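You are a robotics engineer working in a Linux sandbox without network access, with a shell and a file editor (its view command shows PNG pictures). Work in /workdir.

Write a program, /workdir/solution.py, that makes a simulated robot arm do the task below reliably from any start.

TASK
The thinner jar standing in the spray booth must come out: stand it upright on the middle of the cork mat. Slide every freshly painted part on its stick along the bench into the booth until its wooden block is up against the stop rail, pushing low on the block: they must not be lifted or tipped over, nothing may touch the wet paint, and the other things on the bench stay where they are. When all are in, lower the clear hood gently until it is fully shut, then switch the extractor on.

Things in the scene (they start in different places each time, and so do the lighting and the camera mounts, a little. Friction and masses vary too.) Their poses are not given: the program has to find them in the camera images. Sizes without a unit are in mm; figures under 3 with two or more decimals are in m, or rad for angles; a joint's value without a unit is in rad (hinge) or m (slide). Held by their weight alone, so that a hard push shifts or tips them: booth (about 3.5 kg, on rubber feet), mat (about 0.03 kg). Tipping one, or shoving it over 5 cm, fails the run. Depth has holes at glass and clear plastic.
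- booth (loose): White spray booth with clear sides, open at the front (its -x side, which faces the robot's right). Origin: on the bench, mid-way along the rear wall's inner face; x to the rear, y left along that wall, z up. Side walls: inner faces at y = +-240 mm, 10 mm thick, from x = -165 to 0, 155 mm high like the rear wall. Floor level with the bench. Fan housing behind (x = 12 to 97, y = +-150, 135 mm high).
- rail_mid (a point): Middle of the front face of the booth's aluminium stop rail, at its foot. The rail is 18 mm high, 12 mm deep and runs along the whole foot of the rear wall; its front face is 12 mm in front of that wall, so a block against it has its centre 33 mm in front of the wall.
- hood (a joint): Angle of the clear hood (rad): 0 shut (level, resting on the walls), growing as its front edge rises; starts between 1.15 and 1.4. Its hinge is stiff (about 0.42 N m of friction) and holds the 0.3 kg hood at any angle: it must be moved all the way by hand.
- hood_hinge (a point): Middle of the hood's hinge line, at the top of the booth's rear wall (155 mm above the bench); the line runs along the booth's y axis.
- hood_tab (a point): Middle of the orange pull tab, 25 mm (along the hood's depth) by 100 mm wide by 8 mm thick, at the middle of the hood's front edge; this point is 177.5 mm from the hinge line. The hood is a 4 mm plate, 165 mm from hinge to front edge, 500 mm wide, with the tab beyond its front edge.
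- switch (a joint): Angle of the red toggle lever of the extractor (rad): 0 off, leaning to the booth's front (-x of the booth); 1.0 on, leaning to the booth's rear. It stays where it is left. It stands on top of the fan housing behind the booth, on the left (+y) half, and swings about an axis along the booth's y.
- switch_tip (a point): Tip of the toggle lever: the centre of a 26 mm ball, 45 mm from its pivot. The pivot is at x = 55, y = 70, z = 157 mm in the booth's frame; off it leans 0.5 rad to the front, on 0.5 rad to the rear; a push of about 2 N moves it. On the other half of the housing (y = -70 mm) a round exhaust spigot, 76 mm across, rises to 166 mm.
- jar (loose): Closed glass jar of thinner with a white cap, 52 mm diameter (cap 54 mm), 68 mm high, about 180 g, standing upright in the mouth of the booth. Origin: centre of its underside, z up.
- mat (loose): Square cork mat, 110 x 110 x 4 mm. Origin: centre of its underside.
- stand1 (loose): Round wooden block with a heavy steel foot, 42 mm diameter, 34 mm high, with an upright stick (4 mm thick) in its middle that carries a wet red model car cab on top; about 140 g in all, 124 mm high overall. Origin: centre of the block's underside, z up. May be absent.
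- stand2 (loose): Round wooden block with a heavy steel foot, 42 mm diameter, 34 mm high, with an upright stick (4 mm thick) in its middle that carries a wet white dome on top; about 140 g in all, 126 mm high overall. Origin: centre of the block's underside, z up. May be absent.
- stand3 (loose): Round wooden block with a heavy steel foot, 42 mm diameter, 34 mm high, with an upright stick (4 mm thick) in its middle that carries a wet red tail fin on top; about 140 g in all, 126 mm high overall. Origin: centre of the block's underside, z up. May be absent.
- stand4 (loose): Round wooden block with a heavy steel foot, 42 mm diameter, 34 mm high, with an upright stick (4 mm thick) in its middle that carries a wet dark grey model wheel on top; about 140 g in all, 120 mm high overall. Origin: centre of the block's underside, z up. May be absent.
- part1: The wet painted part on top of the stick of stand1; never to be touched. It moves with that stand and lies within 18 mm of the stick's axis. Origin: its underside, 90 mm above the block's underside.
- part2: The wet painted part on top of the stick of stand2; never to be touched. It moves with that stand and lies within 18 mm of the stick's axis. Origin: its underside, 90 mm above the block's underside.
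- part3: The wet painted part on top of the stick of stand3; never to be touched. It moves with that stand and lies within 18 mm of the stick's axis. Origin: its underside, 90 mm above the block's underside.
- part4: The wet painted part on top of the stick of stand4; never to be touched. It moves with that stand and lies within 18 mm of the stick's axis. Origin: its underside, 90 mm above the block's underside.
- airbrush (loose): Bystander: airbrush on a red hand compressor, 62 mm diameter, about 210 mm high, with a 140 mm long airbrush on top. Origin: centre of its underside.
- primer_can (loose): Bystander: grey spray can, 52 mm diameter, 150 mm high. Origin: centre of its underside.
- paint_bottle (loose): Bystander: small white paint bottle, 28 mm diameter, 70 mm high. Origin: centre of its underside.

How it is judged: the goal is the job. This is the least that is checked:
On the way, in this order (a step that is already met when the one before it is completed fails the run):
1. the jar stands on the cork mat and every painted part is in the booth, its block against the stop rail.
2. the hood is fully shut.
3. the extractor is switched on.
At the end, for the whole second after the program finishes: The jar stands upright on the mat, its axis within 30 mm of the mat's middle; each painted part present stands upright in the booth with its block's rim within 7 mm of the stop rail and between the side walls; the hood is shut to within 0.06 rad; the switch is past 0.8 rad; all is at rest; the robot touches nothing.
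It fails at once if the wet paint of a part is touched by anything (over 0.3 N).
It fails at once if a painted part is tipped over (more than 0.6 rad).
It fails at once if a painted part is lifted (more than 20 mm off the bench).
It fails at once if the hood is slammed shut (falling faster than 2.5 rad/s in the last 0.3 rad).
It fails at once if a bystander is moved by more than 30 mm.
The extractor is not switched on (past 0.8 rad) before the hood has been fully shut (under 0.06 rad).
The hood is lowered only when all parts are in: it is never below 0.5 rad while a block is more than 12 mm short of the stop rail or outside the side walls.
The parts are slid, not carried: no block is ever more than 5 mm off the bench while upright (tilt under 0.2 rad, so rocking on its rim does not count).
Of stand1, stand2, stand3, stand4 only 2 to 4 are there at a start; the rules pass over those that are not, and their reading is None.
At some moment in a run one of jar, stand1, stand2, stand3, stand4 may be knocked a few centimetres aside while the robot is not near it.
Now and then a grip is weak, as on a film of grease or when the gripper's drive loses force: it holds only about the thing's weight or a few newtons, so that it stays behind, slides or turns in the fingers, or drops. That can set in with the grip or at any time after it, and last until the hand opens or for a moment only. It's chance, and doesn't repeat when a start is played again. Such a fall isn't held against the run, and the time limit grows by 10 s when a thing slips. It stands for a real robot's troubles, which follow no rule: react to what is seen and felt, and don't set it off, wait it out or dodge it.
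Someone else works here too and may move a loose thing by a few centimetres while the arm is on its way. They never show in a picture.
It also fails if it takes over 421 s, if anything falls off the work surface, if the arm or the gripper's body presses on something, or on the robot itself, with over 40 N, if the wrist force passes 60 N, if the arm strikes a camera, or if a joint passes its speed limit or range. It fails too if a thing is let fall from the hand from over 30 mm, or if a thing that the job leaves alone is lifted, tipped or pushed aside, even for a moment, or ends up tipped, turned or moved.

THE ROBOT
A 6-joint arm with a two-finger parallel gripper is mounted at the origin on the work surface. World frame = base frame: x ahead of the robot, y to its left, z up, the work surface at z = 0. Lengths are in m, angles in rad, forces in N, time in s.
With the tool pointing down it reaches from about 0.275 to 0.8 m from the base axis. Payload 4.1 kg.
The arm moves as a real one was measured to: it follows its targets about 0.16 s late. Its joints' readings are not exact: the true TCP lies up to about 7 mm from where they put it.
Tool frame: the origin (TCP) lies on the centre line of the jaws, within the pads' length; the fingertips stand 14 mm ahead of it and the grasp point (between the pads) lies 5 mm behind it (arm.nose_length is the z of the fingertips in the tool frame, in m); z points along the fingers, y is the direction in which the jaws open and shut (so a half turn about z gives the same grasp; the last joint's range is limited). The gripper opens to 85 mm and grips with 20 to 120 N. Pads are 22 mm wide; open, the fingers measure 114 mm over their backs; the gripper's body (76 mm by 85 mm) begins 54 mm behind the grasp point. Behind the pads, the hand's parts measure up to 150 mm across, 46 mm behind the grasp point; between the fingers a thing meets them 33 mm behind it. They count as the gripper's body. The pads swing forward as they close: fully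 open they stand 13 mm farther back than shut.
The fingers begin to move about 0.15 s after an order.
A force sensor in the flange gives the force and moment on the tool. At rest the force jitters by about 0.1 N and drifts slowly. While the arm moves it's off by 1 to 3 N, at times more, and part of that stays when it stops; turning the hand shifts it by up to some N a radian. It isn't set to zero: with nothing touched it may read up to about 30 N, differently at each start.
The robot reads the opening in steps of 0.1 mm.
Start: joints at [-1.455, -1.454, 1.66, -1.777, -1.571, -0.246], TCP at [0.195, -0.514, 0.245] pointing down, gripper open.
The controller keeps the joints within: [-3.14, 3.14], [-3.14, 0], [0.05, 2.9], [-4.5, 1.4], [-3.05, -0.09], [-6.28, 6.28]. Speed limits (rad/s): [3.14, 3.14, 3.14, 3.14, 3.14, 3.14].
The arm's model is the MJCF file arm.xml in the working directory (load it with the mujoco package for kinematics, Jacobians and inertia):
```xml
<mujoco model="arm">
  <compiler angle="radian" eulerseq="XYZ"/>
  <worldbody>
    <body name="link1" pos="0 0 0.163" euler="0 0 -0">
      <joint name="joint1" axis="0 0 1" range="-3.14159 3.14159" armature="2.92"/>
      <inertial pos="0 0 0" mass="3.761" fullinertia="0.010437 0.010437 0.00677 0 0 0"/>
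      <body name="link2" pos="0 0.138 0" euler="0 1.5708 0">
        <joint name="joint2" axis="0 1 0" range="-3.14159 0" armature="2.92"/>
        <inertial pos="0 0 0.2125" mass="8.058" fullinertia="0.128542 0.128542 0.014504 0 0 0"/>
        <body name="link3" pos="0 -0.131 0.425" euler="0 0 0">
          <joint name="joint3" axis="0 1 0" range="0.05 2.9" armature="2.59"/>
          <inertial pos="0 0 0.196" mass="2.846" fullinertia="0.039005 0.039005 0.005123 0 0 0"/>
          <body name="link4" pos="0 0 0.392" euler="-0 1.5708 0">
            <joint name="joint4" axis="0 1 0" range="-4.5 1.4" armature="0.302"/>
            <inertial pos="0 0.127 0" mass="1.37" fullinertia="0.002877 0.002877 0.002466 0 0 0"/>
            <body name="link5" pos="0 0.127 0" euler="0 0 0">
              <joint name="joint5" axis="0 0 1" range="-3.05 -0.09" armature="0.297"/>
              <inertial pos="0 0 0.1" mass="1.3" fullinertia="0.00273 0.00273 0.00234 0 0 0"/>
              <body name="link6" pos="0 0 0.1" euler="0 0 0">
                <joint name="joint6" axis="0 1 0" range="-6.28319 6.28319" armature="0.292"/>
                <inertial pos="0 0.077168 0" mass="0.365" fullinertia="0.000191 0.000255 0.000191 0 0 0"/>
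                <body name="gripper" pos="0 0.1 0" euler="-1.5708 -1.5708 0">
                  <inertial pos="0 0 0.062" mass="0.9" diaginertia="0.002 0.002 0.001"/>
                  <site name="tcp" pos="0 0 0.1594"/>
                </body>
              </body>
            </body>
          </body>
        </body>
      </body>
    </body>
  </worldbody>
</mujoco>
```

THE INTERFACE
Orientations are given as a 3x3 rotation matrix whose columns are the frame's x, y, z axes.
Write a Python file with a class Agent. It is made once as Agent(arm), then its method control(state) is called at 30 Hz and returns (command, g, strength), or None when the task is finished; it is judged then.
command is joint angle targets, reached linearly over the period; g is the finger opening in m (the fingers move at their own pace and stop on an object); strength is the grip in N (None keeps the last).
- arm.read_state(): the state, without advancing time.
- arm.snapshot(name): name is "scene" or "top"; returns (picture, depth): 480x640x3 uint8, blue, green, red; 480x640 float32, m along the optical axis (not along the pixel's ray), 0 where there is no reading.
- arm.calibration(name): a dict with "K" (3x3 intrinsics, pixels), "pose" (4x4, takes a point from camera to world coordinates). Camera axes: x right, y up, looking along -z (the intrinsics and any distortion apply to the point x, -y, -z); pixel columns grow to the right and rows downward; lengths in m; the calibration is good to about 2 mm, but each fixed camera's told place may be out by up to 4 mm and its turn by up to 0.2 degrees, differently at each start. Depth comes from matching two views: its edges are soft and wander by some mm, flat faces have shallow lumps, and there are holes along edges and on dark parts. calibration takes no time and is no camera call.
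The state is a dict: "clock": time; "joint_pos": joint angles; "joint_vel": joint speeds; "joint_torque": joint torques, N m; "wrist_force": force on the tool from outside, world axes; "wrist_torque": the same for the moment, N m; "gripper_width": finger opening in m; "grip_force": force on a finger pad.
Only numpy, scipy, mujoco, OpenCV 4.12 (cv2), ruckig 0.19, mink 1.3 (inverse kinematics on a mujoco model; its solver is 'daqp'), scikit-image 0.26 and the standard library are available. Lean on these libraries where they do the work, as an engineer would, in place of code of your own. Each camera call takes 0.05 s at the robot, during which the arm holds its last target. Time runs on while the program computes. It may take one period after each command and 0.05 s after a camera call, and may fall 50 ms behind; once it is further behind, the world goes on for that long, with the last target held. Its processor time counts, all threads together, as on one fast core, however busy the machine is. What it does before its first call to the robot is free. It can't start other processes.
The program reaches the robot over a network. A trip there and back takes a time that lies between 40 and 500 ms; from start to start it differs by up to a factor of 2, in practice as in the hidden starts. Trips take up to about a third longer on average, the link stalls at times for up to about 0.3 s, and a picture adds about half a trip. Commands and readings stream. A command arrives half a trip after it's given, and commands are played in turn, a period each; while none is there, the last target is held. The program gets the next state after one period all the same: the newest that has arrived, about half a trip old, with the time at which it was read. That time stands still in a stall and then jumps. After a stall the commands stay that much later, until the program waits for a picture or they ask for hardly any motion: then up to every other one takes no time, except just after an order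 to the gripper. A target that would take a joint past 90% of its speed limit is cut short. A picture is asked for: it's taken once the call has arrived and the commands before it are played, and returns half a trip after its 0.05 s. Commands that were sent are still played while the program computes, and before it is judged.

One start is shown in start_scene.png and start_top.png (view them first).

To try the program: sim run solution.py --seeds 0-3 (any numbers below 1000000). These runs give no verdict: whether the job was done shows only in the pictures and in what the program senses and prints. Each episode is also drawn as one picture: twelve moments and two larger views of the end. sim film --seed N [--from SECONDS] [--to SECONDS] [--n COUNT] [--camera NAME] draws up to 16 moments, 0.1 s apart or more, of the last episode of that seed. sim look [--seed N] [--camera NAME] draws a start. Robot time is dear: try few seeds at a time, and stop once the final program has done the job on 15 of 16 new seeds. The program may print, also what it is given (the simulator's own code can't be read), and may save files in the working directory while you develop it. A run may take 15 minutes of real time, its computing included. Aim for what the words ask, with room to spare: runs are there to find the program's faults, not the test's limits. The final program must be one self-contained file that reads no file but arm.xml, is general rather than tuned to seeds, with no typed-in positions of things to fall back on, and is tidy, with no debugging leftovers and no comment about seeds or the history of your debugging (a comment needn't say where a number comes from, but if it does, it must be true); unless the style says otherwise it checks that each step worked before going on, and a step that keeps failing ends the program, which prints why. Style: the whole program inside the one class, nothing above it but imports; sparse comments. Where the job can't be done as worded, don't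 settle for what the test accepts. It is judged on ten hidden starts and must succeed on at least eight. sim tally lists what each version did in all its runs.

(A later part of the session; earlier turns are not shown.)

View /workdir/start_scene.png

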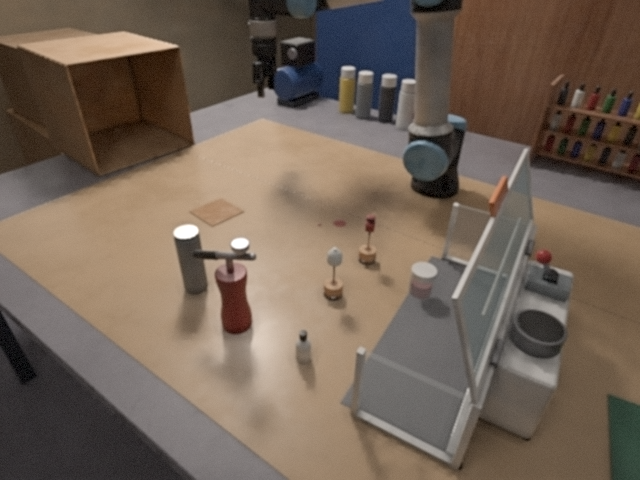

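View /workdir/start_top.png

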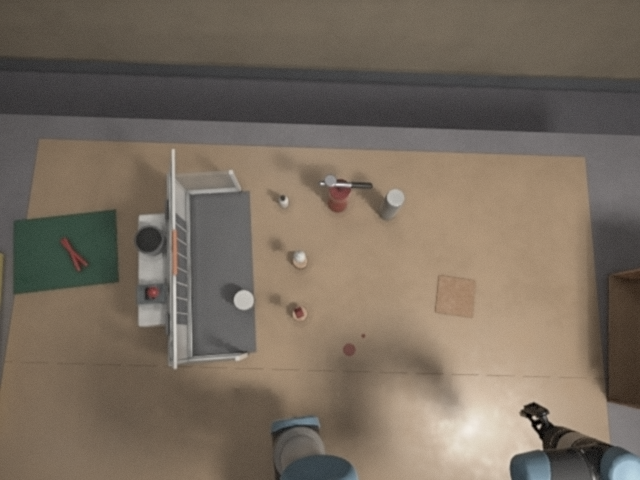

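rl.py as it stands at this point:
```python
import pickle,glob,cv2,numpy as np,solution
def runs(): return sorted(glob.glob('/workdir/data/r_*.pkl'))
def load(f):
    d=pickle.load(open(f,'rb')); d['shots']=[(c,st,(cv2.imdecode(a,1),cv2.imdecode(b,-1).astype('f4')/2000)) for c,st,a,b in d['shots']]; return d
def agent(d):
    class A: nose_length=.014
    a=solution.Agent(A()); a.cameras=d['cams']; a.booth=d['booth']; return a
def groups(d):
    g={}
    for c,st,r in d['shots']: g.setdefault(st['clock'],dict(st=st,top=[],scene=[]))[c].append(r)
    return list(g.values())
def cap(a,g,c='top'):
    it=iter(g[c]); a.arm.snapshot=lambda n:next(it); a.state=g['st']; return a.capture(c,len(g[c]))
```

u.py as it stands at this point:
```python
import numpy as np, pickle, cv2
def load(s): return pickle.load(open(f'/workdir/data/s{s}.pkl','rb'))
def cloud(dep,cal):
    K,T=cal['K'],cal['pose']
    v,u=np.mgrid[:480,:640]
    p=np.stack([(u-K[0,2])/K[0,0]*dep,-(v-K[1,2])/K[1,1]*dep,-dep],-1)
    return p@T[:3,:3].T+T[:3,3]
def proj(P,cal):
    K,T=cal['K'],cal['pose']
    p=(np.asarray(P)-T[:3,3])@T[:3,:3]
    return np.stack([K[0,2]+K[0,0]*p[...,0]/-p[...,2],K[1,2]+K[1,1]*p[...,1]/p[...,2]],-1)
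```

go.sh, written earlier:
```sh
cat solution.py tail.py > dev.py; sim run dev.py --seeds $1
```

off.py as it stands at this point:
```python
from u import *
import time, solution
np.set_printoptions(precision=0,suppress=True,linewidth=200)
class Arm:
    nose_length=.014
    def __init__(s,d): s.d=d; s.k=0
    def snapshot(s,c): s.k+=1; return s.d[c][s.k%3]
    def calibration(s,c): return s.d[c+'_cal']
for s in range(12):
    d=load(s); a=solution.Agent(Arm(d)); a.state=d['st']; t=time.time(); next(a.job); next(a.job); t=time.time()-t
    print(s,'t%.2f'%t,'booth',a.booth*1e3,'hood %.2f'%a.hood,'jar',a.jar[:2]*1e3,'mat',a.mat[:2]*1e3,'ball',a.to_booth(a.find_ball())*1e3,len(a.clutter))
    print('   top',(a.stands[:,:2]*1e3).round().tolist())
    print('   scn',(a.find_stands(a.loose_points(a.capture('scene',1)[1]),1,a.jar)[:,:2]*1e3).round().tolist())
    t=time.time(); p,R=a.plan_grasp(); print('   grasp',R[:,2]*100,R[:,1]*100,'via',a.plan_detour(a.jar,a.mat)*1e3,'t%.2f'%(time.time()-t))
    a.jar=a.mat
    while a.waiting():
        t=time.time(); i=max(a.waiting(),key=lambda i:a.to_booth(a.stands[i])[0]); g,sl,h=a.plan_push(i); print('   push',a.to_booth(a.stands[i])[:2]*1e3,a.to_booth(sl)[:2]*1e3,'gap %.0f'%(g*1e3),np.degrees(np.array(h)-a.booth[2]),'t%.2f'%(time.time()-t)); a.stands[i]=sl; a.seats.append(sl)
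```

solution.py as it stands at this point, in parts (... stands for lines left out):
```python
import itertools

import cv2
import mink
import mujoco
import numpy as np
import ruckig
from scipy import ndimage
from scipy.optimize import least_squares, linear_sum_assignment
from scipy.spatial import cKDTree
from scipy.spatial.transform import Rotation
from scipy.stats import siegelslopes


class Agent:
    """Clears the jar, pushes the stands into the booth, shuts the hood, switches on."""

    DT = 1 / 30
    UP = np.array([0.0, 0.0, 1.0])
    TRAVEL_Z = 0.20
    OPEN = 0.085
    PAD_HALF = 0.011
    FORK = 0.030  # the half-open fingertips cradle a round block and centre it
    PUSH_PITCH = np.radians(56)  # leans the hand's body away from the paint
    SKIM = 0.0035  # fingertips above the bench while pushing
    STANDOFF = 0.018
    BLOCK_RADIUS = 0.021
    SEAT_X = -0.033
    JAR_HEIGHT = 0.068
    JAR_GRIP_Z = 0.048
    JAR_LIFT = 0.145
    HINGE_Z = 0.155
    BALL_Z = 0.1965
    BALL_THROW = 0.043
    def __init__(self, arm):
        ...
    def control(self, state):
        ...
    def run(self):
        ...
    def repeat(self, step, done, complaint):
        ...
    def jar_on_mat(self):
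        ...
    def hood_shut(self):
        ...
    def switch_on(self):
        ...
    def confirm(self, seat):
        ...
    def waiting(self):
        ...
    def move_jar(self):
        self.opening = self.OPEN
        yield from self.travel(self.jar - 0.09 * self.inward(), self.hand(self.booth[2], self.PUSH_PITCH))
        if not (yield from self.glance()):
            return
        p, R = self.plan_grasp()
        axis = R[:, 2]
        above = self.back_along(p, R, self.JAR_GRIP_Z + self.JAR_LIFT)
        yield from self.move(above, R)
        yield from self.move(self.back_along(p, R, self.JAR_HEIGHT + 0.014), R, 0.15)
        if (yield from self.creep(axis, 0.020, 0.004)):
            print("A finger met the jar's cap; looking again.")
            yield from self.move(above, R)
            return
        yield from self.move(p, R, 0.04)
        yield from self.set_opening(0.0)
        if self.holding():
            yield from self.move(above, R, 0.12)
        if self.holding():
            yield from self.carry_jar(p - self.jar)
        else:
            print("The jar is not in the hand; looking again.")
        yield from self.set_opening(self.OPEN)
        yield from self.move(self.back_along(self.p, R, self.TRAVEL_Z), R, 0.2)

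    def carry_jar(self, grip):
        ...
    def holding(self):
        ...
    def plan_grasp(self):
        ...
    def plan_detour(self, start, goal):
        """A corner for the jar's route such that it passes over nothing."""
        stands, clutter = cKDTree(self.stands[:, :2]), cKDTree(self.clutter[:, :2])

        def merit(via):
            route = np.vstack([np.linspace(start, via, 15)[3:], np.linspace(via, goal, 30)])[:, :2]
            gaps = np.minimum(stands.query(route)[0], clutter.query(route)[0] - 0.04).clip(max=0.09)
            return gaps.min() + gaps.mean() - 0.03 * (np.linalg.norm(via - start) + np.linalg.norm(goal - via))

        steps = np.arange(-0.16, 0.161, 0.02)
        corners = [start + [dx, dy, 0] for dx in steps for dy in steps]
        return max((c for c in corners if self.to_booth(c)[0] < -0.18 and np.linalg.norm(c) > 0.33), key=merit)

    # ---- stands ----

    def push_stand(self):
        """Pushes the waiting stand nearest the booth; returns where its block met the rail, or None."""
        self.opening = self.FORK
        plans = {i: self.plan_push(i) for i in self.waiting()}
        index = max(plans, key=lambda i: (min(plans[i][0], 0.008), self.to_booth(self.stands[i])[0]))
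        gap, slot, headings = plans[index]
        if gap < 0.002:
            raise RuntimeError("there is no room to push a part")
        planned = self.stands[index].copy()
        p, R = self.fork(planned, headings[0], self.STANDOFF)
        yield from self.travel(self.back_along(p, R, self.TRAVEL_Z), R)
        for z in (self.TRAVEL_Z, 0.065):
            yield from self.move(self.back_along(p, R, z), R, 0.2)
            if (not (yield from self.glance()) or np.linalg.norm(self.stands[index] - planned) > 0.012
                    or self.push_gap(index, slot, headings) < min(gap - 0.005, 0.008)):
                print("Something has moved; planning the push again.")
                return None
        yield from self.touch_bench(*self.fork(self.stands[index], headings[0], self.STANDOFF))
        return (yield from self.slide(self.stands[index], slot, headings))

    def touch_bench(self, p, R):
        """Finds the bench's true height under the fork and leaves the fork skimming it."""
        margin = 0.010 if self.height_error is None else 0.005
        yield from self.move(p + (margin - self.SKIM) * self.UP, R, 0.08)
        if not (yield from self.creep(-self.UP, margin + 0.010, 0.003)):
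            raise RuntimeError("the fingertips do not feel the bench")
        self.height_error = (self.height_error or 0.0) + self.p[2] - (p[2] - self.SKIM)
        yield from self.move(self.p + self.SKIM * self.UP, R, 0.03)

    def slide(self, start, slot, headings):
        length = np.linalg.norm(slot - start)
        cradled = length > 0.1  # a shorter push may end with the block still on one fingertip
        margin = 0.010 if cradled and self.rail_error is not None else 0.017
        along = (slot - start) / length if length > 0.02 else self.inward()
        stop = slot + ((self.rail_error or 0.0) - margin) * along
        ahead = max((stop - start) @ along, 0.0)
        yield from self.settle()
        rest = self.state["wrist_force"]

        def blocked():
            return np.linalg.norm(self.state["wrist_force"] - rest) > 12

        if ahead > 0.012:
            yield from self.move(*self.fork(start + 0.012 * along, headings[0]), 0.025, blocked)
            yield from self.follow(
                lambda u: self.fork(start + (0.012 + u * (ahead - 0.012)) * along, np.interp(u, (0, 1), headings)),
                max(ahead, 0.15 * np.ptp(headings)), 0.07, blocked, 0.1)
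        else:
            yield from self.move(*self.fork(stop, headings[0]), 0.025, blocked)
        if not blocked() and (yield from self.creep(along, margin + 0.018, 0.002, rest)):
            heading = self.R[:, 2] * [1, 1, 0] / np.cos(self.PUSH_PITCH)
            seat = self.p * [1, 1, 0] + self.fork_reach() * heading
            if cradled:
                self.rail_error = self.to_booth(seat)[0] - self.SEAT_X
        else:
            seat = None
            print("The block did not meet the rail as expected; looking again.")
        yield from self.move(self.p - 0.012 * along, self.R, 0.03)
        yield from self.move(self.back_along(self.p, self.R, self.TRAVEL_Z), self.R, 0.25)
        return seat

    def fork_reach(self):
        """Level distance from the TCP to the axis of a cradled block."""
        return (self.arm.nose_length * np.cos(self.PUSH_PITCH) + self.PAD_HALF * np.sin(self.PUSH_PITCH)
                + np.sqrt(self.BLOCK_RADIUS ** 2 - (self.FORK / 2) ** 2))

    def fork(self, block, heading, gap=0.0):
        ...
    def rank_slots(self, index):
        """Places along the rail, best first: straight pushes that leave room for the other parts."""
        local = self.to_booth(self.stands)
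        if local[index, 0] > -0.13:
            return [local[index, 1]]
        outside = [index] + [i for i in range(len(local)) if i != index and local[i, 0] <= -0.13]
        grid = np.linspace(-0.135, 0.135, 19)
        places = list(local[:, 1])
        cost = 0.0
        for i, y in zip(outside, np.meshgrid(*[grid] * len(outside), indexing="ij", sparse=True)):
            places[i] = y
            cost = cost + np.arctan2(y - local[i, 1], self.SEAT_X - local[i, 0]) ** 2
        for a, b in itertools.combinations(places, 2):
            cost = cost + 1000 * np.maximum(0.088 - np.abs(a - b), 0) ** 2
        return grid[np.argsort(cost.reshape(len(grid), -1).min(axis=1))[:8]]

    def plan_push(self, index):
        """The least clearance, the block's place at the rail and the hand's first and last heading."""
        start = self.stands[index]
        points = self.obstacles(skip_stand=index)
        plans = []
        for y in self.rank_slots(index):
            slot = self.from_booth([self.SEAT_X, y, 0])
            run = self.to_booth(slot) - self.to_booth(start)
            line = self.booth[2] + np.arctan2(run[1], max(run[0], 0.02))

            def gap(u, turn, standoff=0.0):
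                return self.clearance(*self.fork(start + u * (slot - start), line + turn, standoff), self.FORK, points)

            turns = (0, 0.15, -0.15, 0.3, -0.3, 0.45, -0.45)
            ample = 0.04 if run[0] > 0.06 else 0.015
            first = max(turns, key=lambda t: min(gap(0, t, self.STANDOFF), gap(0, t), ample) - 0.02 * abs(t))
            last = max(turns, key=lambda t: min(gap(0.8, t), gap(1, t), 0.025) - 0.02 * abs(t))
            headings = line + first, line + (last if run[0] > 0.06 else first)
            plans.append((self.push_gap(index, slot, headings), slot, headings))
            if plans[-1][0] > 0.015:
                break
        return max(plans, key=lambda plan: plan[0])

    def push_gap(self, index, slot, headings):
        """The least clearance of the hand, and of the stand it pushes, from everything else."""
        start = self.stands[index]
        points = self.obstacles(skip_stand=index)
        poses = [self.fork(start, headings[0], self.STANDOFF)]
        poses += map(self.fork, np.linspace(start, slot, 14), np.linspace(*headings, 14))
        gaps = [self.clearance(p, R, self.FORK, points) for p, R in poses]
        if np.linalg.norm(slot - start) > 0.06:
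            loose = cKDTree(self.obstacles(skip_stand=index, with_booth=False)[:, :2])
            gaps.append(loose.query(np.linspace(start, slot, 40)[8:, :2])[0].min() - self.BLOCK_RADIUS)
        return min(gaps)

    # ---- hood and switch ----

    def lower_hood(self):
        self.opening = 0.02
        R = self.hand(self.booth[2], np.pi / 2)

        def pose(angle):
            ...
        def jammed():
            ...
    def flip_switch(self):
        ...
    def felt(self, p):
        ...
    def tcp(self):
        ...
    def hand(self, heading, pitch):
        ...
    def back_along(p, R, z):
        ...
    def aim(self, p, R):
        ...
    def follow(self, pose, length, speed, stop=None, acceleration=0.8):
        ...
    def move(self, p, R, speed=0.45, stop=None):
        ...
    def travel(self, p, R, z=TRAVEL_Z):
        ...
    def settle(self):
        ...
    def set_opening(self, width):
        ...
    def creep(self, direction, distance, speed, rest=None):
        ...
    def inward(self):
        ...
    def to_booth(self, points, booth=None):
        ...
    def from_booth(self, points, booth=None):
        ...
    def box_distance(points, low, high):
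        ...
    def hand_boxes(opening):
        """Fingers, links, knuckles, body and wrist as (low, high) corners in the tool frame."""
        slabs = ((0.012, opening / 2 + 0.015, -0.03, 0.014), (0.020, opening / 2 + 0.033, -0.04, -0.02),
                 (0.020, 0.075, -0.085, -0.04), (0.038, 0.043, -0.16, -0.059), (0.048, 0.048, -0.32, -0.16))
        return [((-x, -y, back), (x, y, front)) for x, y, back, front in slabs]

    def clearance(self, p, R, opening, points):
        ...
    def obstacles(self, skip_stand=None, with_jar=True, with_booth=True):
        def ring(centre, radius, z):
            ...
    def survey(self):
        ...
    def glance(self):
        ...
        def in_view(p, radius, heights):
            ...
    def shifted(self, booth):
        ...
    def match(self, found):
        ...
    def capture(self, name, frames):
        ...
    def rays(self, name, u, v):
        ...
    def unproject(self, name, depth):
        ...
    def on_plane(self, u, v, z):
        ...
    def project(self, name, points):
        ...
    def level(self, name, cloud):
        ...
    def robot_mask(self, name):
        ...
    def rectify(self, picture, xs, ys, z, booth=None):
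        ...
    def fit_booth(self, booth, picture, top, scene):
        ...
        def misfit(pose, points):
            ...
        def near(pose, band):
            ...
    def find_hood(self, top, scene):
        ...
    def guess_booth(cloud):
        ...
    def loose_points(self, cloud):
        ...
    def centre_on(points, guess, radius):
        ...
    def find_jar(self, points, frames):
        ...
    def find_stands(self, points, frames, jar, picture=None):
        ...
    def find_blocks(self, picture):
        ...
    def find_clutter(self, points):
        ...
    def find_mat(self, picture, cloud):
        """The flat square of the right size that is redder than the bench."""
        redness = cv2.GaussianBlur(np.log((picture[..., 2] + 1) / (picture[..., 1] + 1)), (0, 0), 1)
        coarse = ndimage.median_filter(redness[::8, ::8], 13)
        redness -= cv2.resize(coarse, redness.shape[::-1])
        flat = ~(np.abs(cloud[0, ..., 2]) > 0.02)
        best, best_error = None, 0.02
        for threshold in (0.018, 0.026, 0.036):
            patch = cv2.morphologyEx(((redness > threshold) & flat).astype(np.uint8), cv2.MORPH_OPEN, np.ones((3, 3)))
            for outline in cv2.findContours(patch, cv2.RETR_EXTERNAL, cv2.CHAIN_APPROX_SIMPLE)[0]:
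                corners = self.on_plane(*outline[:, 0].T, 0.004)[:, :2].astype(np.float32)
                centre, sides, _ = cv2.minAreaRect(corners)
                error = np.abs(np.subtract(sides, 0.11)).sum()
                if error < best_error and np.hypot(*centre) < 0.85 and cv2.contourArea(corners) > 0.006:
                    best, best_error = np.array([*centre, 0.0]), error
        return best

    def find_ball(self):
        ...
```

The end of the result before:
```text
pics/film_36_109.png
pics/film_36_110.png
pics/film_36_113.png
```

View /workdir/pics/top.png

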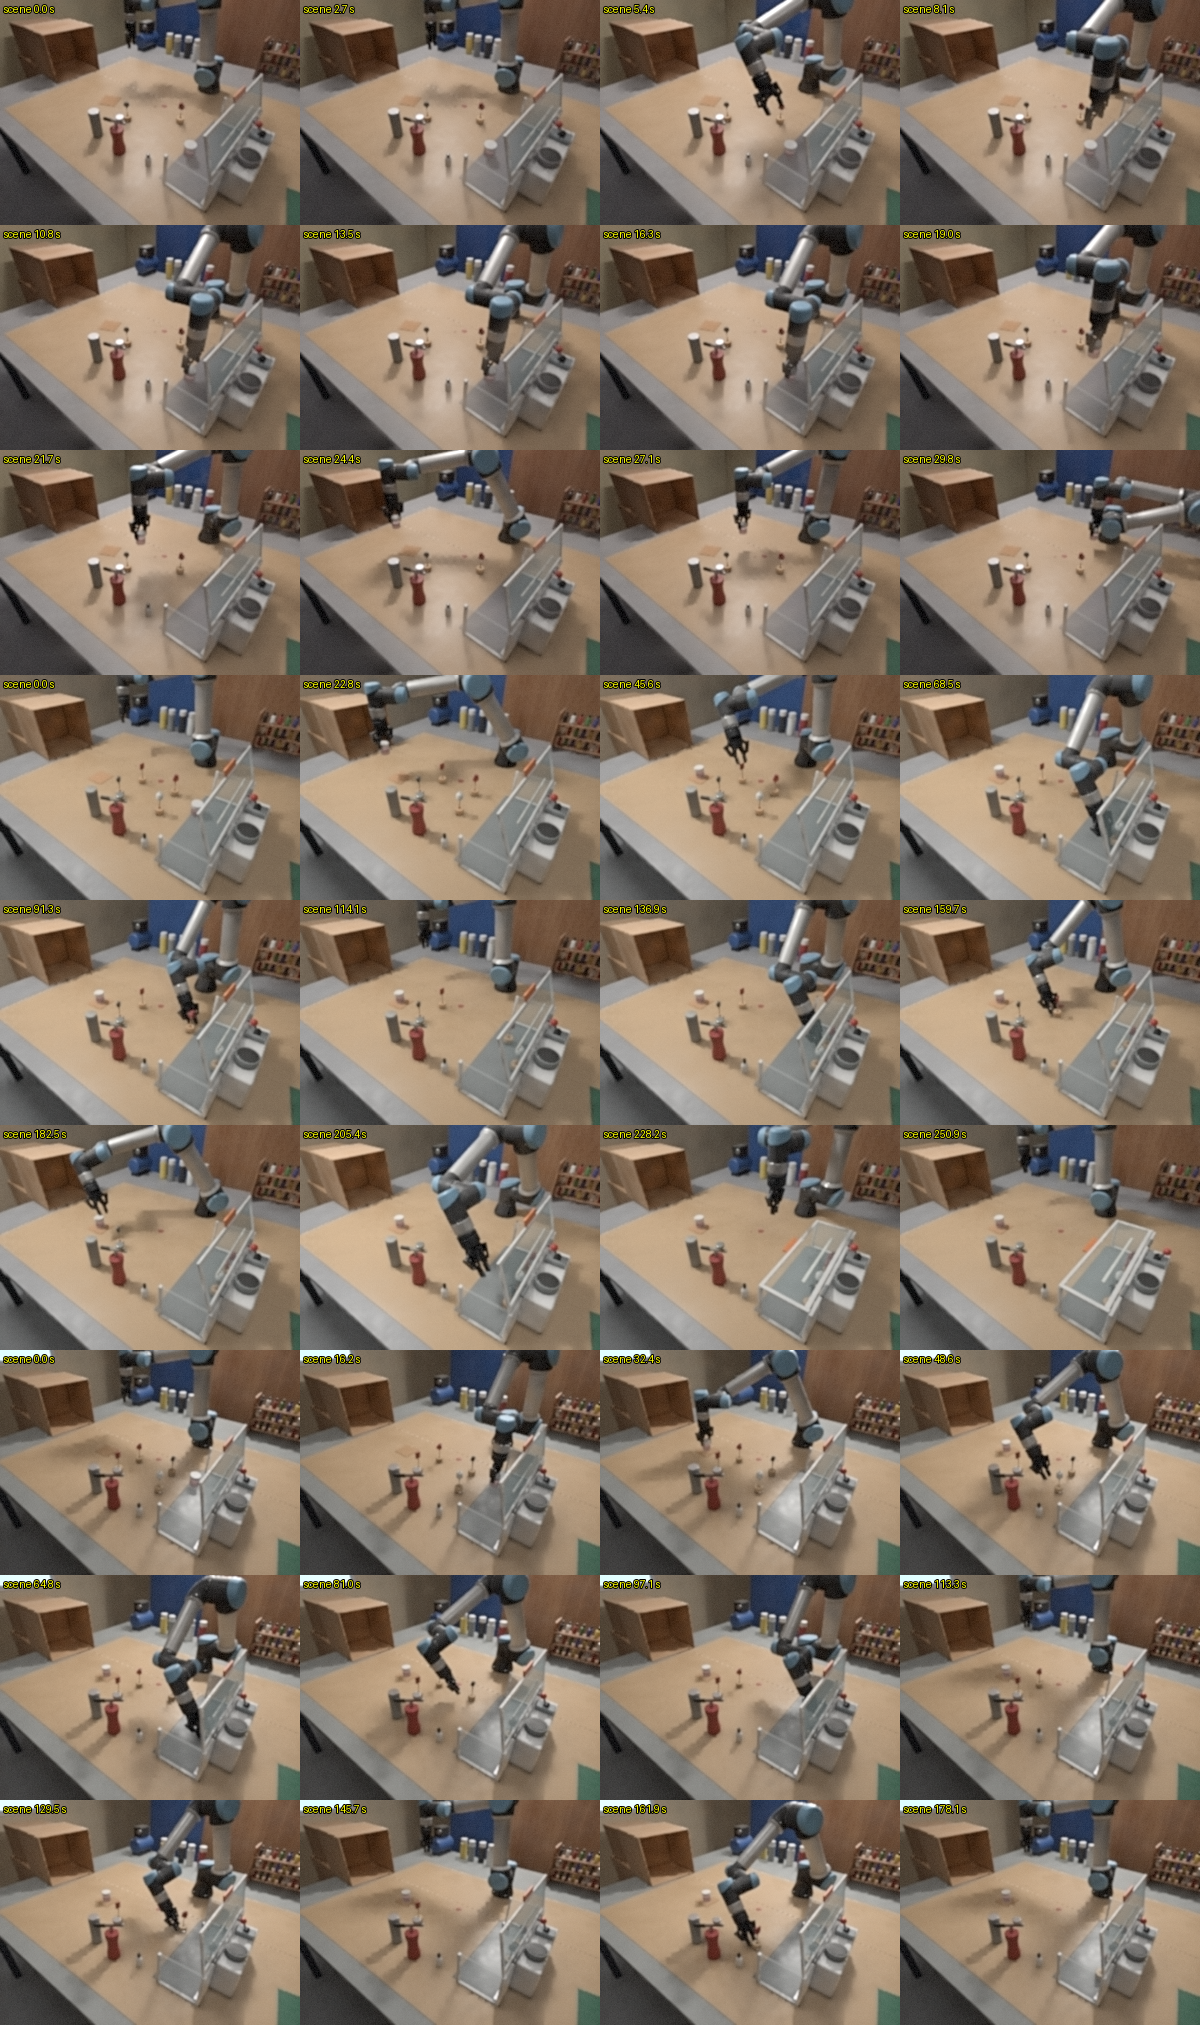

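```bash
cd /workdir; sim film --seed 113 --from 86 --to 97 --n 12 --camera top; sim film --seed 110 --from 88 --to 99 --n 12 --camera top; bash go.sh 113-113
```

```text
picture: /workdir/pics/part_3_113.png
picture: /workdir/pics/part_4_110.png
seed 113: ran (246.02 s, 2.92 s of it while the program computed)
  peaks (forces smoothed over 0.04 s; joint_speed as a share of its limit): {'wrist_N': 22.4, 'joint_speed': 0.43}
  printed:
    1.7 survey hood 1.37 jar-mat [-41. 592.] st [[-284, -48], [-515, 95], [-301, 100], [-546, -47]]
    5.5  glance True hood 1.37 jar-mat [-39. 590.] st [[-283, -49], [-515, 95], [-301, 100], [-545, -49]]
      creep [-0.  0. -1.] False 20.0 of 20 mm, 5.8 s w 85.0
      creep [-0. -0. -1.] True 36.9 of 46 mm, 9.8 s w 53.1
    41.6 survey hood 1.38 jar-mat [ 4. 10.] st [[-283, -48], [-514, 95], [-299, 98], [-546, -50]]
    45.5  glance True hood 1.38 jar-mat [ 4. 10.] st [[-285, -50], [-514, 93], [-301, 100], [-546, -50]]
    48.4  glance True hood 1.38 jar-mat [ 4. 10.] st [[-284, -49], [-514, 93], [-300, 97], [-546, -50]]
      creep [-0. -0. -1.] True 10.9 of 20 mm, 4.6 s w 30.0
      slide to [-33. -45.] [0.8 0.8] herr -0.9 gap 51
      creep [-0.  1.  0.] True 15.5 of 35 mm, 8.8 s w 30.0
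      rail_err -1.5
    75.2 survey hood 1.38 jar-mat [ 4. 10.] st [[-34, -46], [-514, 95], [-301, 100], [-547, -50]]
      confirm x -33.1 [1.  0.6] 1
    79.0  glance True hood 1.38 jar-mat [ 4. 10.] st [[-36, -46], [-516, 95], [-299, 100], [-547, -50]]
    81.9  glance True hood 1.38 jar-mat [4. 9.] st [[-34, -46], [-516, 95], [-301, 97], [-547, -50]]
      creep [-0. -0. -1.] True 5.1 of 15 mm, 2.7 s w 30.0
      slide to [-33. 135.] [33.3  7.5] herr -1.0 gap 36
      creep [-0.2  1.   0. ] False 28.0 of 28 mm, 14.8 s w 30.0
    The block did not meet the rail as expected; looking again.
      rail_err -1.5
    113.2 survey hood 1.38 jar-mat [ 4. 10.] st [[-132, 168], [-34, -46], [-515, 95], [-545, -47]]
    116.4  glance True hood 1.38 jar-mat [ 4. 10.] st [[-132, 168], [-36, -46], [-513, 95], [-545, -48]]
    119.3  glance True hood 1.38 jar-mat [ 4. 10.] st [[-132, 168], [-34, -46], [-516, 95], [-545, -48]]
      creep [-0. -0. -1.] True 5.0 of 15 mm, 2.8 s w 30.0
      slide to [-33.  45.] [-5.9 -5.9] herr -1.0 gap 18
      creep [0.1 1.  0. ] True 10.6 of 28 mm, 6.3 s w 30.0
      rail_err -1.0
    145.3 survey hood 1.37 jar-mat [ 3. 10.] st [[-36, 42], [-34, -46], [-132, 168], [-544, -47]]
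      confirm x -35.3 [ 3.2 -2. ] 2
    148.8  glance True hood 1.37 jar-mat [ 3. 10.] st [[-36, 42], [-34, -46], [-132, 168], [-546, -48]]
    151.7  glance True hood 1.37 jar-mat [ 3. 10.] st [[-36, 44], [-34, -46], [-132, 168], [-545, -50]]
      creep [-0. -0. -1.] True 4.5 of 15 mm, 2.5 s w 30.0
      slide to [ -33. -135.] [-9.8 -1.2] herr -0.5 gap 30
      creep [0.1 1.  0. ] True 8.9 of 28 mm, 5.5 s w 30.0
      rail_err -2.0
    177.3 survey hood 1.38 jar-mat [5. 9.] st [[-34, -132], [-36, 42], [-34, -46], [-132, 168]]
      confirm x -33.5 [-2.7  0.9] 3
    181.2  glance True hood 1.38 jar-mat [6. 9.] st [[-32, -132], [-34, 46], [-34, -44], [-132, 170]]
    184.3  glance True hood 1.38 jar-mat [ 6. 10.] st [[-34, -132], [-36, 44], [-34, -42], [-132, 170]]
      creep [-0. -0. -1.] True 6.2 of 15 mm, 3.1 s w 30.0
      slide to [-33. 135.] [ 7.3 -1.2] herr -1.7 gap 5
      creep [0.3 1.  0. ] True 11.6 of 28 mm, 6.8 s w 30.1
      rail_err -0.4
    205.6 survey hood 1.38 jar-mat [ 5. 10.] st [[-34, 132], [-34, -134], [-36, 42], [-34, -46]]
      confirm x -33.6 [ 3.2 -0.5] 4
      creep [-0. -0. -1.] True 11.6 of 30 mm, 4.8 s w 20.0
    226.9 survey hood 0.02 jar-mat [3. 9.] st [[-34, 132], [-34, -134], [-36, 42], [-34, -46]]
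      creep [-0.  1.  0.] True 7.4 of 28 mm, 4.9 s w 8.0
    244.1 survey hood 0.02 jar-mat [ 4. 10.] st [[-34, 132], [-34, -134], [-36, 42], [-34, -46]]
      ball [ 36.5  64.7 196.5] [ 78.1  64.7 196.5]
    Done at 244 s with 4 parts in the booth.
seed 113 drawn, picture: /workdir/pics/film_37_113.png
1 run
```

View /workdir/pics/part_3_113.png

View /workdir/pics/part_4_110.png

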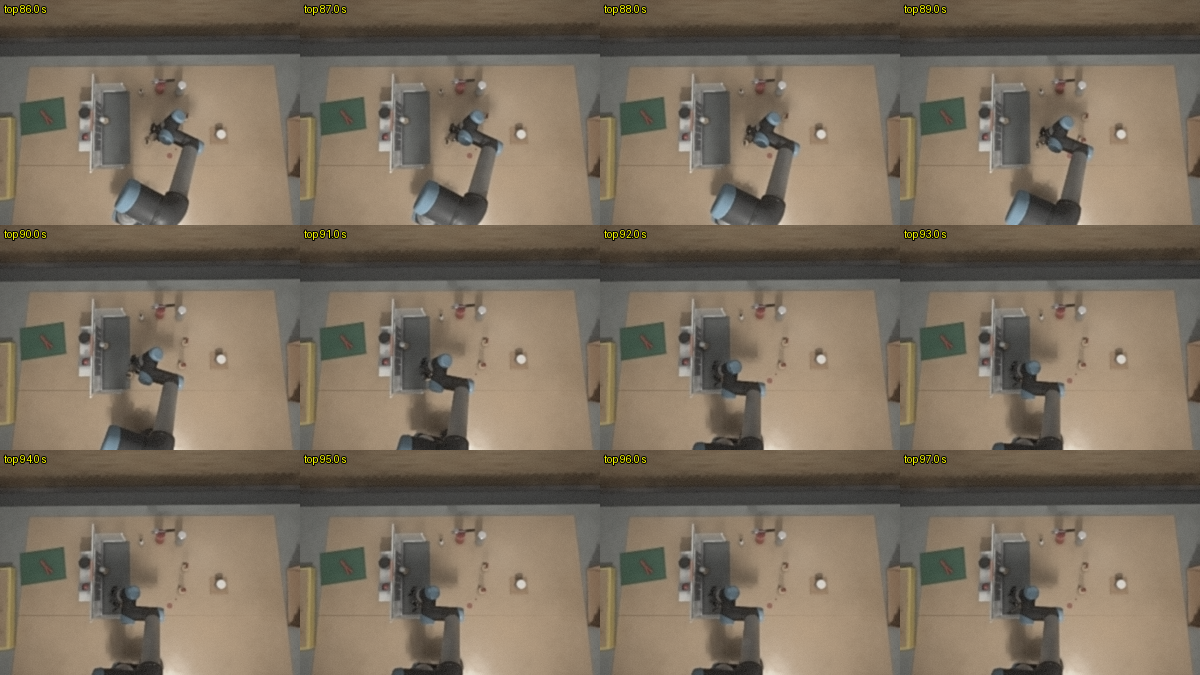

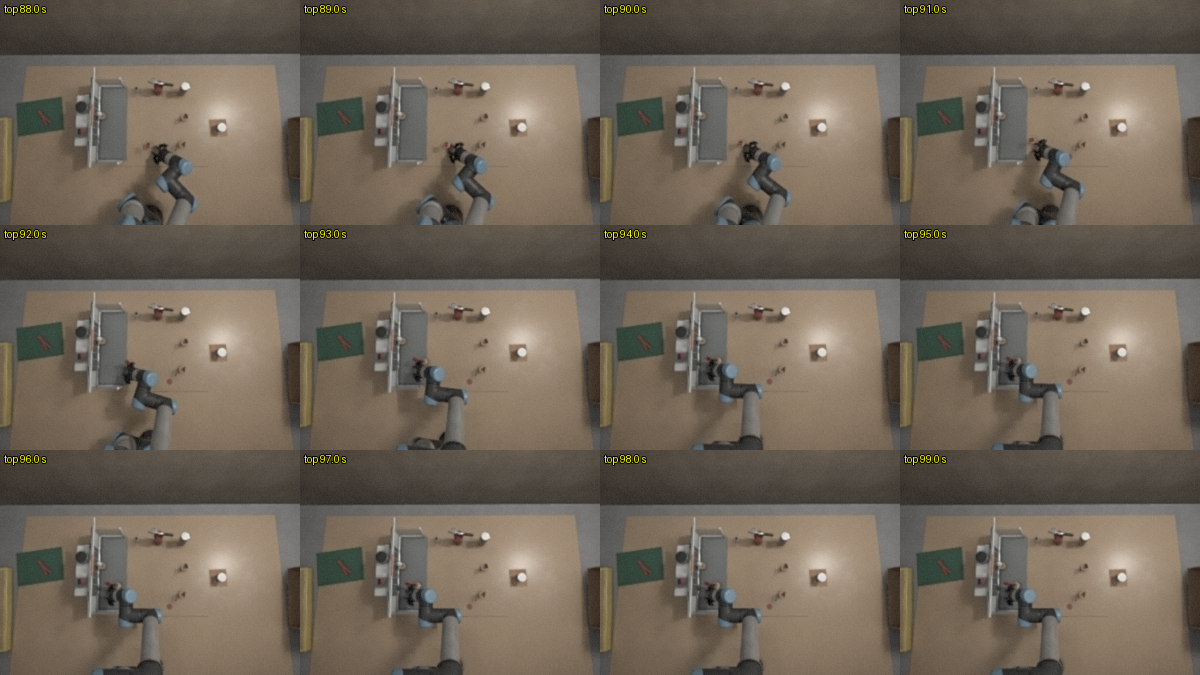

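```bash
cd /workdir; cp solution.py v9.bak; python - <<'E'
exec(open('ed.py').read())
rep('''        yield from self.travel(self.jar - 0.09 * self.inward(), self.hand(self.booth[2], self.PUSH_PITCH))
''','''        aside = (self.home - self.jar) * [1, 1, 0]
        yield from self.travel(self.jar + 0.21 * aside / np.linalg.norm(aside), self.hand(self.booth[2], np.pi / 2))
''')
rep("such that it passes over nothing","that keeps it from passing over other things")
between("    def push_stand(self)","    def touch_bench",'''    def push_stand(self):
        """Pushes the waiting stand nearest the booth; returns where its block met the rail, or None."""
        self.opening = self.FORK
        plans = []
        for index in sorted(self.waiting(), key=lambda i: -self.to_booth(self.stands[i])[0]):
            plans.append((*self.plan_push(index), index))
            if plans[-1][0] > 0.008:
                break
        gap, slot, heading, index = max(plans)
        if gap < 0.002:
            raise RuntimeError("there is no room to push a part")
        planned = self.stands[index].copy()
        p, R = self.fork(planned, heading, self.STANDOFF)
        yield from self.travel(self.back_along(p, R, 0.1), R)
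        for stages in ((), (0.1, 0.065)):
            for z in stages:
                yield from self.move(self.back_along(p, R, z), R, 0.2)
            if (not (yield from self.glance()) or np.linalg.norm(self.stands[index] - planned) > 0.012
                    or min(self.push_gaps(index, slot, heading)) < min(gap - 0.005, 0.008)):
                print("Something has moved; planning the push again.")
                return None
        yield from self.touch_bench(*self.fork(self.stands[index], heading, self.STANDOFF))
        return (yield from self.slide(*self.route(self.stands[index], slot, heading)))

''')
between("    def slide(self","    def fork_reach",'''    def slide(self, curve, length):
        cradled = length > 0.1  # a shorter push may end with the block still on one fingertip
        margin = 0.010 if cradled and self.rail_error is not None else 0.017
        stop = length + (self.rail_error or 0.0) - margin
        engaged = min(0.02, stop)
        yield from self.settle()
        rest = self.state["wrist_force"]

        def blocked():
            return np.linalg.norm(self.state["wrist_force"] - rest) > 12

        yield from self.move(*self.fork(*self.on_route(curve, engaged)), 0.025, blocked)
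        yield from self.follow(lambda u: self.fork(*self.on_route(curve, engaged + u * (stop - engaged))),
                               stop - engaged, 0.06, blocked, 0.1)
        along = self.R[:, 2] * [1, 1, 0] / np.cos(self.PUSH_PITCH)
        if not blocked() and (yield from self.creep(along, margin + 0.018, 0.002, rest)):
            seat = self.p * [1, 1, 0] + self.fork_reach() * along
            if cradled:
                self.rail_error = self.to_booth(seat)[0] - self.SEAT_X
        else:
            seat = None
            print("The block did not meet the rail as expected; looking again.")
        yield from self.move(self.p - 0.012 * along, self.R, 0.03)
        yield from self.move(self.back_along(self.p, self.R, self.TRAVEL_Z), self.R, 0.25)
        return seat

    def route(self, start, slot, heading):
        """The block's path to the rail, as a spline over its rough length: straight at both ends."""
        first = np.array([np.cos(heading), np.sin(heading), 0])
        run = self.SEAT_X - self.to_booth(start)[0]
        if run < self.SHORT_RUN:
            return CubicHermiteSpline([0, 1], [start, start + first], [first, first]), run / (first @ self.inward())
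        end = self.from_booth([self.SEAT_X, slot, 0])
        knots = np.array([start, start + 0.03 * first, end - 0.03 * self.inward(), end])
        lengths = np.cumsum([0, *np.linalg.norm(np.diff(knots, axis=0), axis=1)])
        return CubicHermiteSpline(lengths, knots, [first, first, self.inward(), self.inward()]), lengths[-1]

    @staticmethod
    def on_route(curve, s):
        """Block and heading; the fork points along its motion, or the block would roll out of it."""
        dx, dy, _ = curve(s, 1)
        return curve(s), np.arctan2(dy, dx)

''')
rep("from scipy.optimize","from scipy.interpolate import CubicHermiteSpline\nfrom scipy.optimize")
rep("    BLOCK_RADIUS =","    SHORT_RUN = 0.13  # nearer the rail than this, a block is pushed in a straight line\n    BLOCK_RADIUS =")
rep('''        if local[index, 0] > -0.13:
            return [local[index, 1]]
        outside = [index] + [i for i in range(len(local)) if i != index and local[i, 0] <= -0.13]
''','''        far = self.SEAT_X - local[:, 0] >= self.SHORT_RUN
        if not far[index]:
            return [local[index, 1]]
        outside = [index] + [i for i in np.flatnonzero(far) if i != index]
''')
between("    def plan_push(self","    # ---- hood and",'''    def plan_push(self, index):
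        """The least clearance, the block's place along the rail and the hand's first heading."""
        x, y, _ = self.to_booth(self.stands[index])
        plans = []
        for slot in self.rank_slots(index):
            line = self.booth[2] + np.arctan2(slot - y, max(self.SEAT_X - x, 0.02))
            options = []
            for turn in (0, 0.15, -0.15, 0.3, -0.3, 0.45, -0.45, 0.6, -0.6):
                first, least = self.push_gaps(index, slot, line + turn)
                merit = min(least, 0.02) + 0.4 * min(first, 0.04) - 0.015 * abs(turn)
                options.append((merit, least, slot, line + turn))
            plans.append(max(options)[1:])
            if plans[-1][0] > 0.014:
                break
        return max(plans)

    def push_gaps(self, index, slot, heading):
        """Clearance of the hand at the start, and the least of hand and stand over the whole push."""
        curve, length = self.route(self.stands[index], slot, heading)
        points = self.obstacles(skip_stand=index)
        steps = np.linspace(0, length, 2 + int(abs(length) / 0.025))
        poses = [self.fork(self.stands[index], heading, self.STANDOFF)]
        poses += [self.fork(*self.on_route(curve, s)) for s in steps]
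        gaps = [self.clearance(p, R, self.FORK, points) for p, R in poses]
        p, R = poses[0]
        wrist = self.back_along(p, R, 0.1) - 0.26 * R[:, 2]
        gaps.append(self.WRIST_REACH - np.hypot(*wrist[:2]))
        if length > 0.06:
            loose = cKDTree(self.obstacles(skip_stand=index, with_booth=False)[:, :2])
            gaps.append(loose.query(curve(np.arange(0.04, length, 0.01))[:, :2])[0].min() - self.BLOCK_RADIUS)
        return gaps[0], min(gaps)

''')
rep("    OPEN = 0.085\n","    WRIST_REACH = 0.845\n    OPEN = 0.085\n")
rep('''        coarse = ndimage.median_filter(redness[::8, ::8], 13)
        redness -= cv2.resize(coarse, redness.shape[::-1])
''','''        bench = (np.abs(cloud[0, ..., 2]) < 0.012) & (redness > 0.08)
        coarse = np.where(bench, redness, np.median(redness[bench]))[::8, ::8]
        redness -= cv2.resize(ndimage.median_filter(coarse, 13), redness.shape[::-1])
''')
rep('''                if error < best_error and np.hypot(*centre) < 0.85 and cv2.contourArea(corners) > 0.006:
''','''                plausible = (0.275 < np.hypot(*centre) < 0.8 if self.mat is None
                             else np.linalg.norm(centre - self.mat[:2]) < 0.1)
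                if plausible and error < best_error and cv2.contourArea(corners) > 0.006:
''')
open('solution.py','w').write(s)
s=open('tail.py').read()
between("    def slide(","    def creep",'''    def slide(s,c,L):
        H=np.degrees([s.on_route(c,u)[1]-s.booth[2] for u in np.linspace(0,L,7)])
        print('  slide to',s.to_booth(c(L))[:2]*1e3,H.round(),'herr %.1f'%(s.height_error*1e3),'gap',np.array(s.gap)*1e3)
        r=yield from super().slide(c,L); print('  rail_err',s.rail_error and round(s.rail_error*1e3,1)); return r
    def push_gaps(s,*a):
        s.gap=super().push_gaps(*a); return s.gap
''')
open('tail.py','w').write(s)
E
cat > mc.py <<'E'
# kinematic dry run of the whole job on knocked layouts, with ideal sensing
exec(open('off.py').read().split('for s in range')[0])
import sys,io,contextlib
from scipy.spatial import cKDTree
seed=int(sys.argv[1]); rng=np.random.default_rng(seed); res=[]
class K(solution.Agent):
    dry=False
    def settle(s): yield s.ik.q
    def set_opening(s,w): s.opening=w; yield s.ik.q
    def holding(s): return True
    def capture(s,*a): return (None,None) if s.dry else super().capture(*a)
    def find_mat(s,*a): return s.mat if s.dry else super().find_mat(*a)
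    def glance(s):
        yield s.ik.q
        m=cKDTree(np.argwhere(s.robot_mask('top'))[::3,::-1]); t,hs=s.target()
        px,sc=s.project('top',t+np.outer(hs,s.UP)); s.vis.append((s.what,(m.query(px)[0]/sc).min())); return True
    def creep(s,d,dist,v,rest=None):
        yield from s.move(s.p+d*(0.01 if dist!=.046 else .038),s.R,.02); return dist!=.020 or s.what!='jar'
    def route(s,start,slot,h): s.last=start; return super().route(start,slot,h)
    def touch_bench(s,p,R): yield from s.move(p,R,.1)
    def push_gaps(s,i,*a): s.idx=i; s.gap=super().push_gaps(i,*a); return s.gap
    def slide(s,c,L):
        s.gaps.append(s.gap); s.H.append(np.abs([s.on_route(c,u)[1]-s.booth[2] for u in np.linspace(0,L,20)]).max())
        yield from super().slide(c,L); s.stands[s.idx]=c(L); s.seats.append(c(L)); s.rail_error=None
    def target(s): return (s.jar,[.068]) if s.what=='jar' else (s.stands[s.idx],[.03,.11])
    def go(s):
        def home(): yield from s.travel(s.home,s.hand(s.booth[2],np.pi/2),s.home[2])
        for k in range(2):
            s.what='jar'; yield from s.move_jar(); yield from home(); s.jar=s.mat+knock()
        s.jar=s.mat+np.append(rng.uniform(-.012,.012,2),0); s.what='st'
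        while s.waiting(): yield from s.push_stand(); yield from home()
        i=rng.integers(len(s.stands)); v=knock(); v-=s.inward()*max(v@s.inward(),0)
        if min(np.linalg.norm(np.delete(s.stands,i,0)-s.stands[i]-v,axis=1))>.042:
            s.what='re'; s.stands[i]+=v; yield from s.push_stand(); yield from home()
def knock():
    th=rng.uniform(0,7); return rng.uniform(.03,.05)*np.array([np.cos(th),np.sin(th),0])
for k in range(60):
    d=load(k%12); a=K(Arm(d)); a.state=dict(d['st']); next(a.job); next(a.job); a.dry=True
    G=np.array([[.435,.03,0],[.59,.03,0],[.435,-.21,0],[.59,-.21,0]]); G[:,:2]+=rng.uniform(-.024,.024,(4,2))
    a.stands=G[rng.permutation(4)[:rng.integers(2,5)]]; w=rng.integers(len(a.stands)+1)
    if w==len(a.stands): a.jar+=knock()
    else: a.stands[w]+=knock()
    if rng.random()<.4: a.mat=a.mat+.7*knock()
    a.gaps=[];a.vis=[];a.H=[];Q=[]; t=time.time()
    try:
        for q in a.go(): Q.append(q.copy()); a.state['joint_pos']=Q[-1]; a.state['gripper_width']=a.opening
    except RuntimeError as e: print(k,a.what,e,(a.to_booth(a.stands)[:,:2]*1e3).round().tolist(),a.to_booth(a.jar)[:2]*1e3); continue
    Q=np.array(Q); g=np.array(a.gaps)
    res.append((g[:,0].min()*1e3,g[:,1].min()*1e3,np.degrees(max(a.H)),abs(np.diff(Q,axis=0)).max()*30/3.14*100,np.degrees(Q[:,2].min()),*[min([v for w,v in a.vis if w==x]+[1])*1e3 for x in('jar','st','re')],time.time()-t))
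print('first least head speed% q3min visjar visst visre cpu'); print(np.percentile(res,[0,5,50,95,100],axis=0))
E
for i in 1 2 3 4; do OMP_NUM_THREADS=1 python mc.py $i > mc$i.txt 2>&1 & done; wait; cat mc?.txt
```

```text
12 st there is no room to push a part [[-274.0, -40.0], [-33.0, -135.0], [-296.0, 30.0]] [-759.  -60.]
Traceback (most recent call last):
  File "/workdir/mc.py", line 46, in <module>
    for q in a.go(): Q.append(q.copy()); a.state['joint_pos']=Q[-1]; a.state['gripper_width']=a.opening
             ~~~~^^
  File "/workdir/mc.py", line 34, in go
    s.what='re'; s.stands[i]+=v; yield from s.push_stand(); yield from home()
                                 ^^^^^^^^^^^^^^^^^^^^^^^^^
  File "/workdir/solution.py", line 203, in push_stand
    gap, slot, heading, index = max(plans)
                                ~~~^^^^^^^
ValueError: max() iterable argument is empty
Traceback (most recent call last):
  File "/workdir/mc.py", line 46, in <module>
    for q in a.go(): Q.append(q.copy()); a.state['joint_pos']=Q[-1]; a.state['gripper_width']=a.opening
             ~~~~^^
  File "/workdir/mc.py", line 34, in go
    s.what='re'; s.stands[i]+=v; yield from s.push_stand(); yield from home()
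                                 ^^^^^^^^^^^^^^^^^^^^^^^^^
  File "/workdir/solution.py", line 203, in push_stand
    gap, slot, heading, index = max(plans)
                                ~~~^^^^^^^
ValueError: max() iterable argument is empty
Traceback (most recent call last):
  File "/workdir/mc.py", line 46, in <module>
    for q in a.go(): Q.append(q.copy()); a.state['joint_pos']=Q[-1]; a.state['gripper_width']=a.opening
             ~~~~^^
  File "/workdir/mc.py", line 34, in go
    s.what='re'; s.stands[i]+=v; yield from s.push_stand(); yield from home()
                                 ^^^^^^^^^^^^^^^^^^^^^^^^^
  File "/workdir/solution.py", line 203, in push_stand
    gap, slot, heading, index = max(plans)
                                ~~~^^^^^^^
ValueError: max() iterable argument is empty
first least head speed% q3min visjar visst visre cpu
[[  15.    9.    0.   41.   33.   47.   30.    3.    1.]
 [  19.   12.    1.   41.   42.   64.   31.   14.    1.]
 [  34.   21.   23.   46.   62.   83.   33.   31.    1.]
 [  60.   42.   37.   50.   73.  105.   38.   42.    1.]
 [  85.   58.   42.   53.   74.  116.   42. 1000.    1.]]
```

```bash
cd /workdir; python - <<'E'
exec(open('ed.py').read())
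rep("(0.020, 0.075, -0.085, -0.04), (0.038, 0.043, -0.16, -0.059), (0.048","(0.020, 0.064 + 0.13 * opening, -0.085, -0.04), (0.038, 0.043, -0.16, -0.059),\n                 (0.048")
rep("0.6, -0.6):","0.6, -0.6, 0.8, -0.8):")
open('solution.py','w').write(s)
E
sed -i 's/axis=1))>.042:/axis=1))>.042 and np.linalg.norm(v)>.007:/' mc.py
for i in 1 2 3 4; do OMP_NUM_THREADS=1 python mc.py $i > mc$i.txt 2>&1 & done; wait; cat mc?.txt; OMP_NUM_THREADS=1 python - <<'E'
from rl import *
for f in runs():
    d=load(f); a=agent(d)
    for g in groups(d):
        if len(g['top']) in(1,3): a.mat=None; print(a.find_mat(*cap(a,g)))
exec(open('off.py').read().split('for s in range')[0].replace('from u import *','import u'))
for s in range(12):
    d=u.load(s); a=solution.Agent(Arm(d)); a.state=d['st']; next(a.job); next(a.job); print(a.mat*1e3,end='')
E
```

```text
12 st there is no room to push a part [[-274.0, -40.0], [-33.0, -135.0], [-296.0, 30.0]] [-759.  -60.]
first least head speed% q3min visjar visst visre cpu
[[  21.   11.    1.   41.   41.   56.   29.    7.    1.]
 [  26.   15.    1.   41.   50.   64.   30.   21.    1.]
 [  34.   26.   17.   46.   63.   84.   33.   31.    1.]
 [  65.   44.   36.   50.   75.  110.   39. 1000.    1.]
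 [ 102.   58.   48.   53.   81.  120.   42. 1000.    3.]]
first least head speed% q3min visjar visst visre cpu
[[  18.    9.    0.   41.   41.   53.   30.   12.    1.]
 [  22.   15.    1.   42.   44.   64.   31.   20.    1.]
 [  38.   24.   17.   46.   62.   85.   33.   32.    1.]
 [  69.   51.   50.   50.   74.  105.   42. 1000.    1.]
 [  87.   58.   61.   53.   78.  118.   44. 1000.    3.]]
first least head speed% q3min visjar visst visre cpu
[[  17.    9.    0.   41.   33.   47.   28.    4.    1.]
 [  23.   14.    1.   41.   44.   64.   31.   14.    1.]
 [  37.   22.   26.   46.   62.   83.   33.   30.    1.]
 [  62.   52.   43.   50.   73.  105.   37.   41.    1.]
 [  91.   58.   54.   53.   74.  116.   42. 1000.    1.]]
[ 0.4890064  -0.43788612  0.        ]
[ 0.48909914 -0.4362247   0.        ]
[ 0.4907324  -0.43852574  0.        ]
[ 0.49051797 -0.43797401  0.        ]
[ 0.49046406 -0.43818563  0.        ]
[ 0.49018157 -0.43794158  0.        ]
[ 0.49049023 -0.43773049  0.        ]
[ 0.48997286 -0.43861565  0.        ]
[ 0.49051803 -0.43672419  0.        ]
[ 0.49013135 -0.43802744  0.        ]
[ 544. -423.    0.][ 508. -423.    0.][ 477. -430.    0.][ 486. -417.    0.][ 483. -414.    0.][ 472. -437.    0.][ 502. -418.    0.][ 547. -415.    0.][ 506. -436.    0.][ 565. -438.    0.][ 552. -430.    0.][ 481. -410.    0.]
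```

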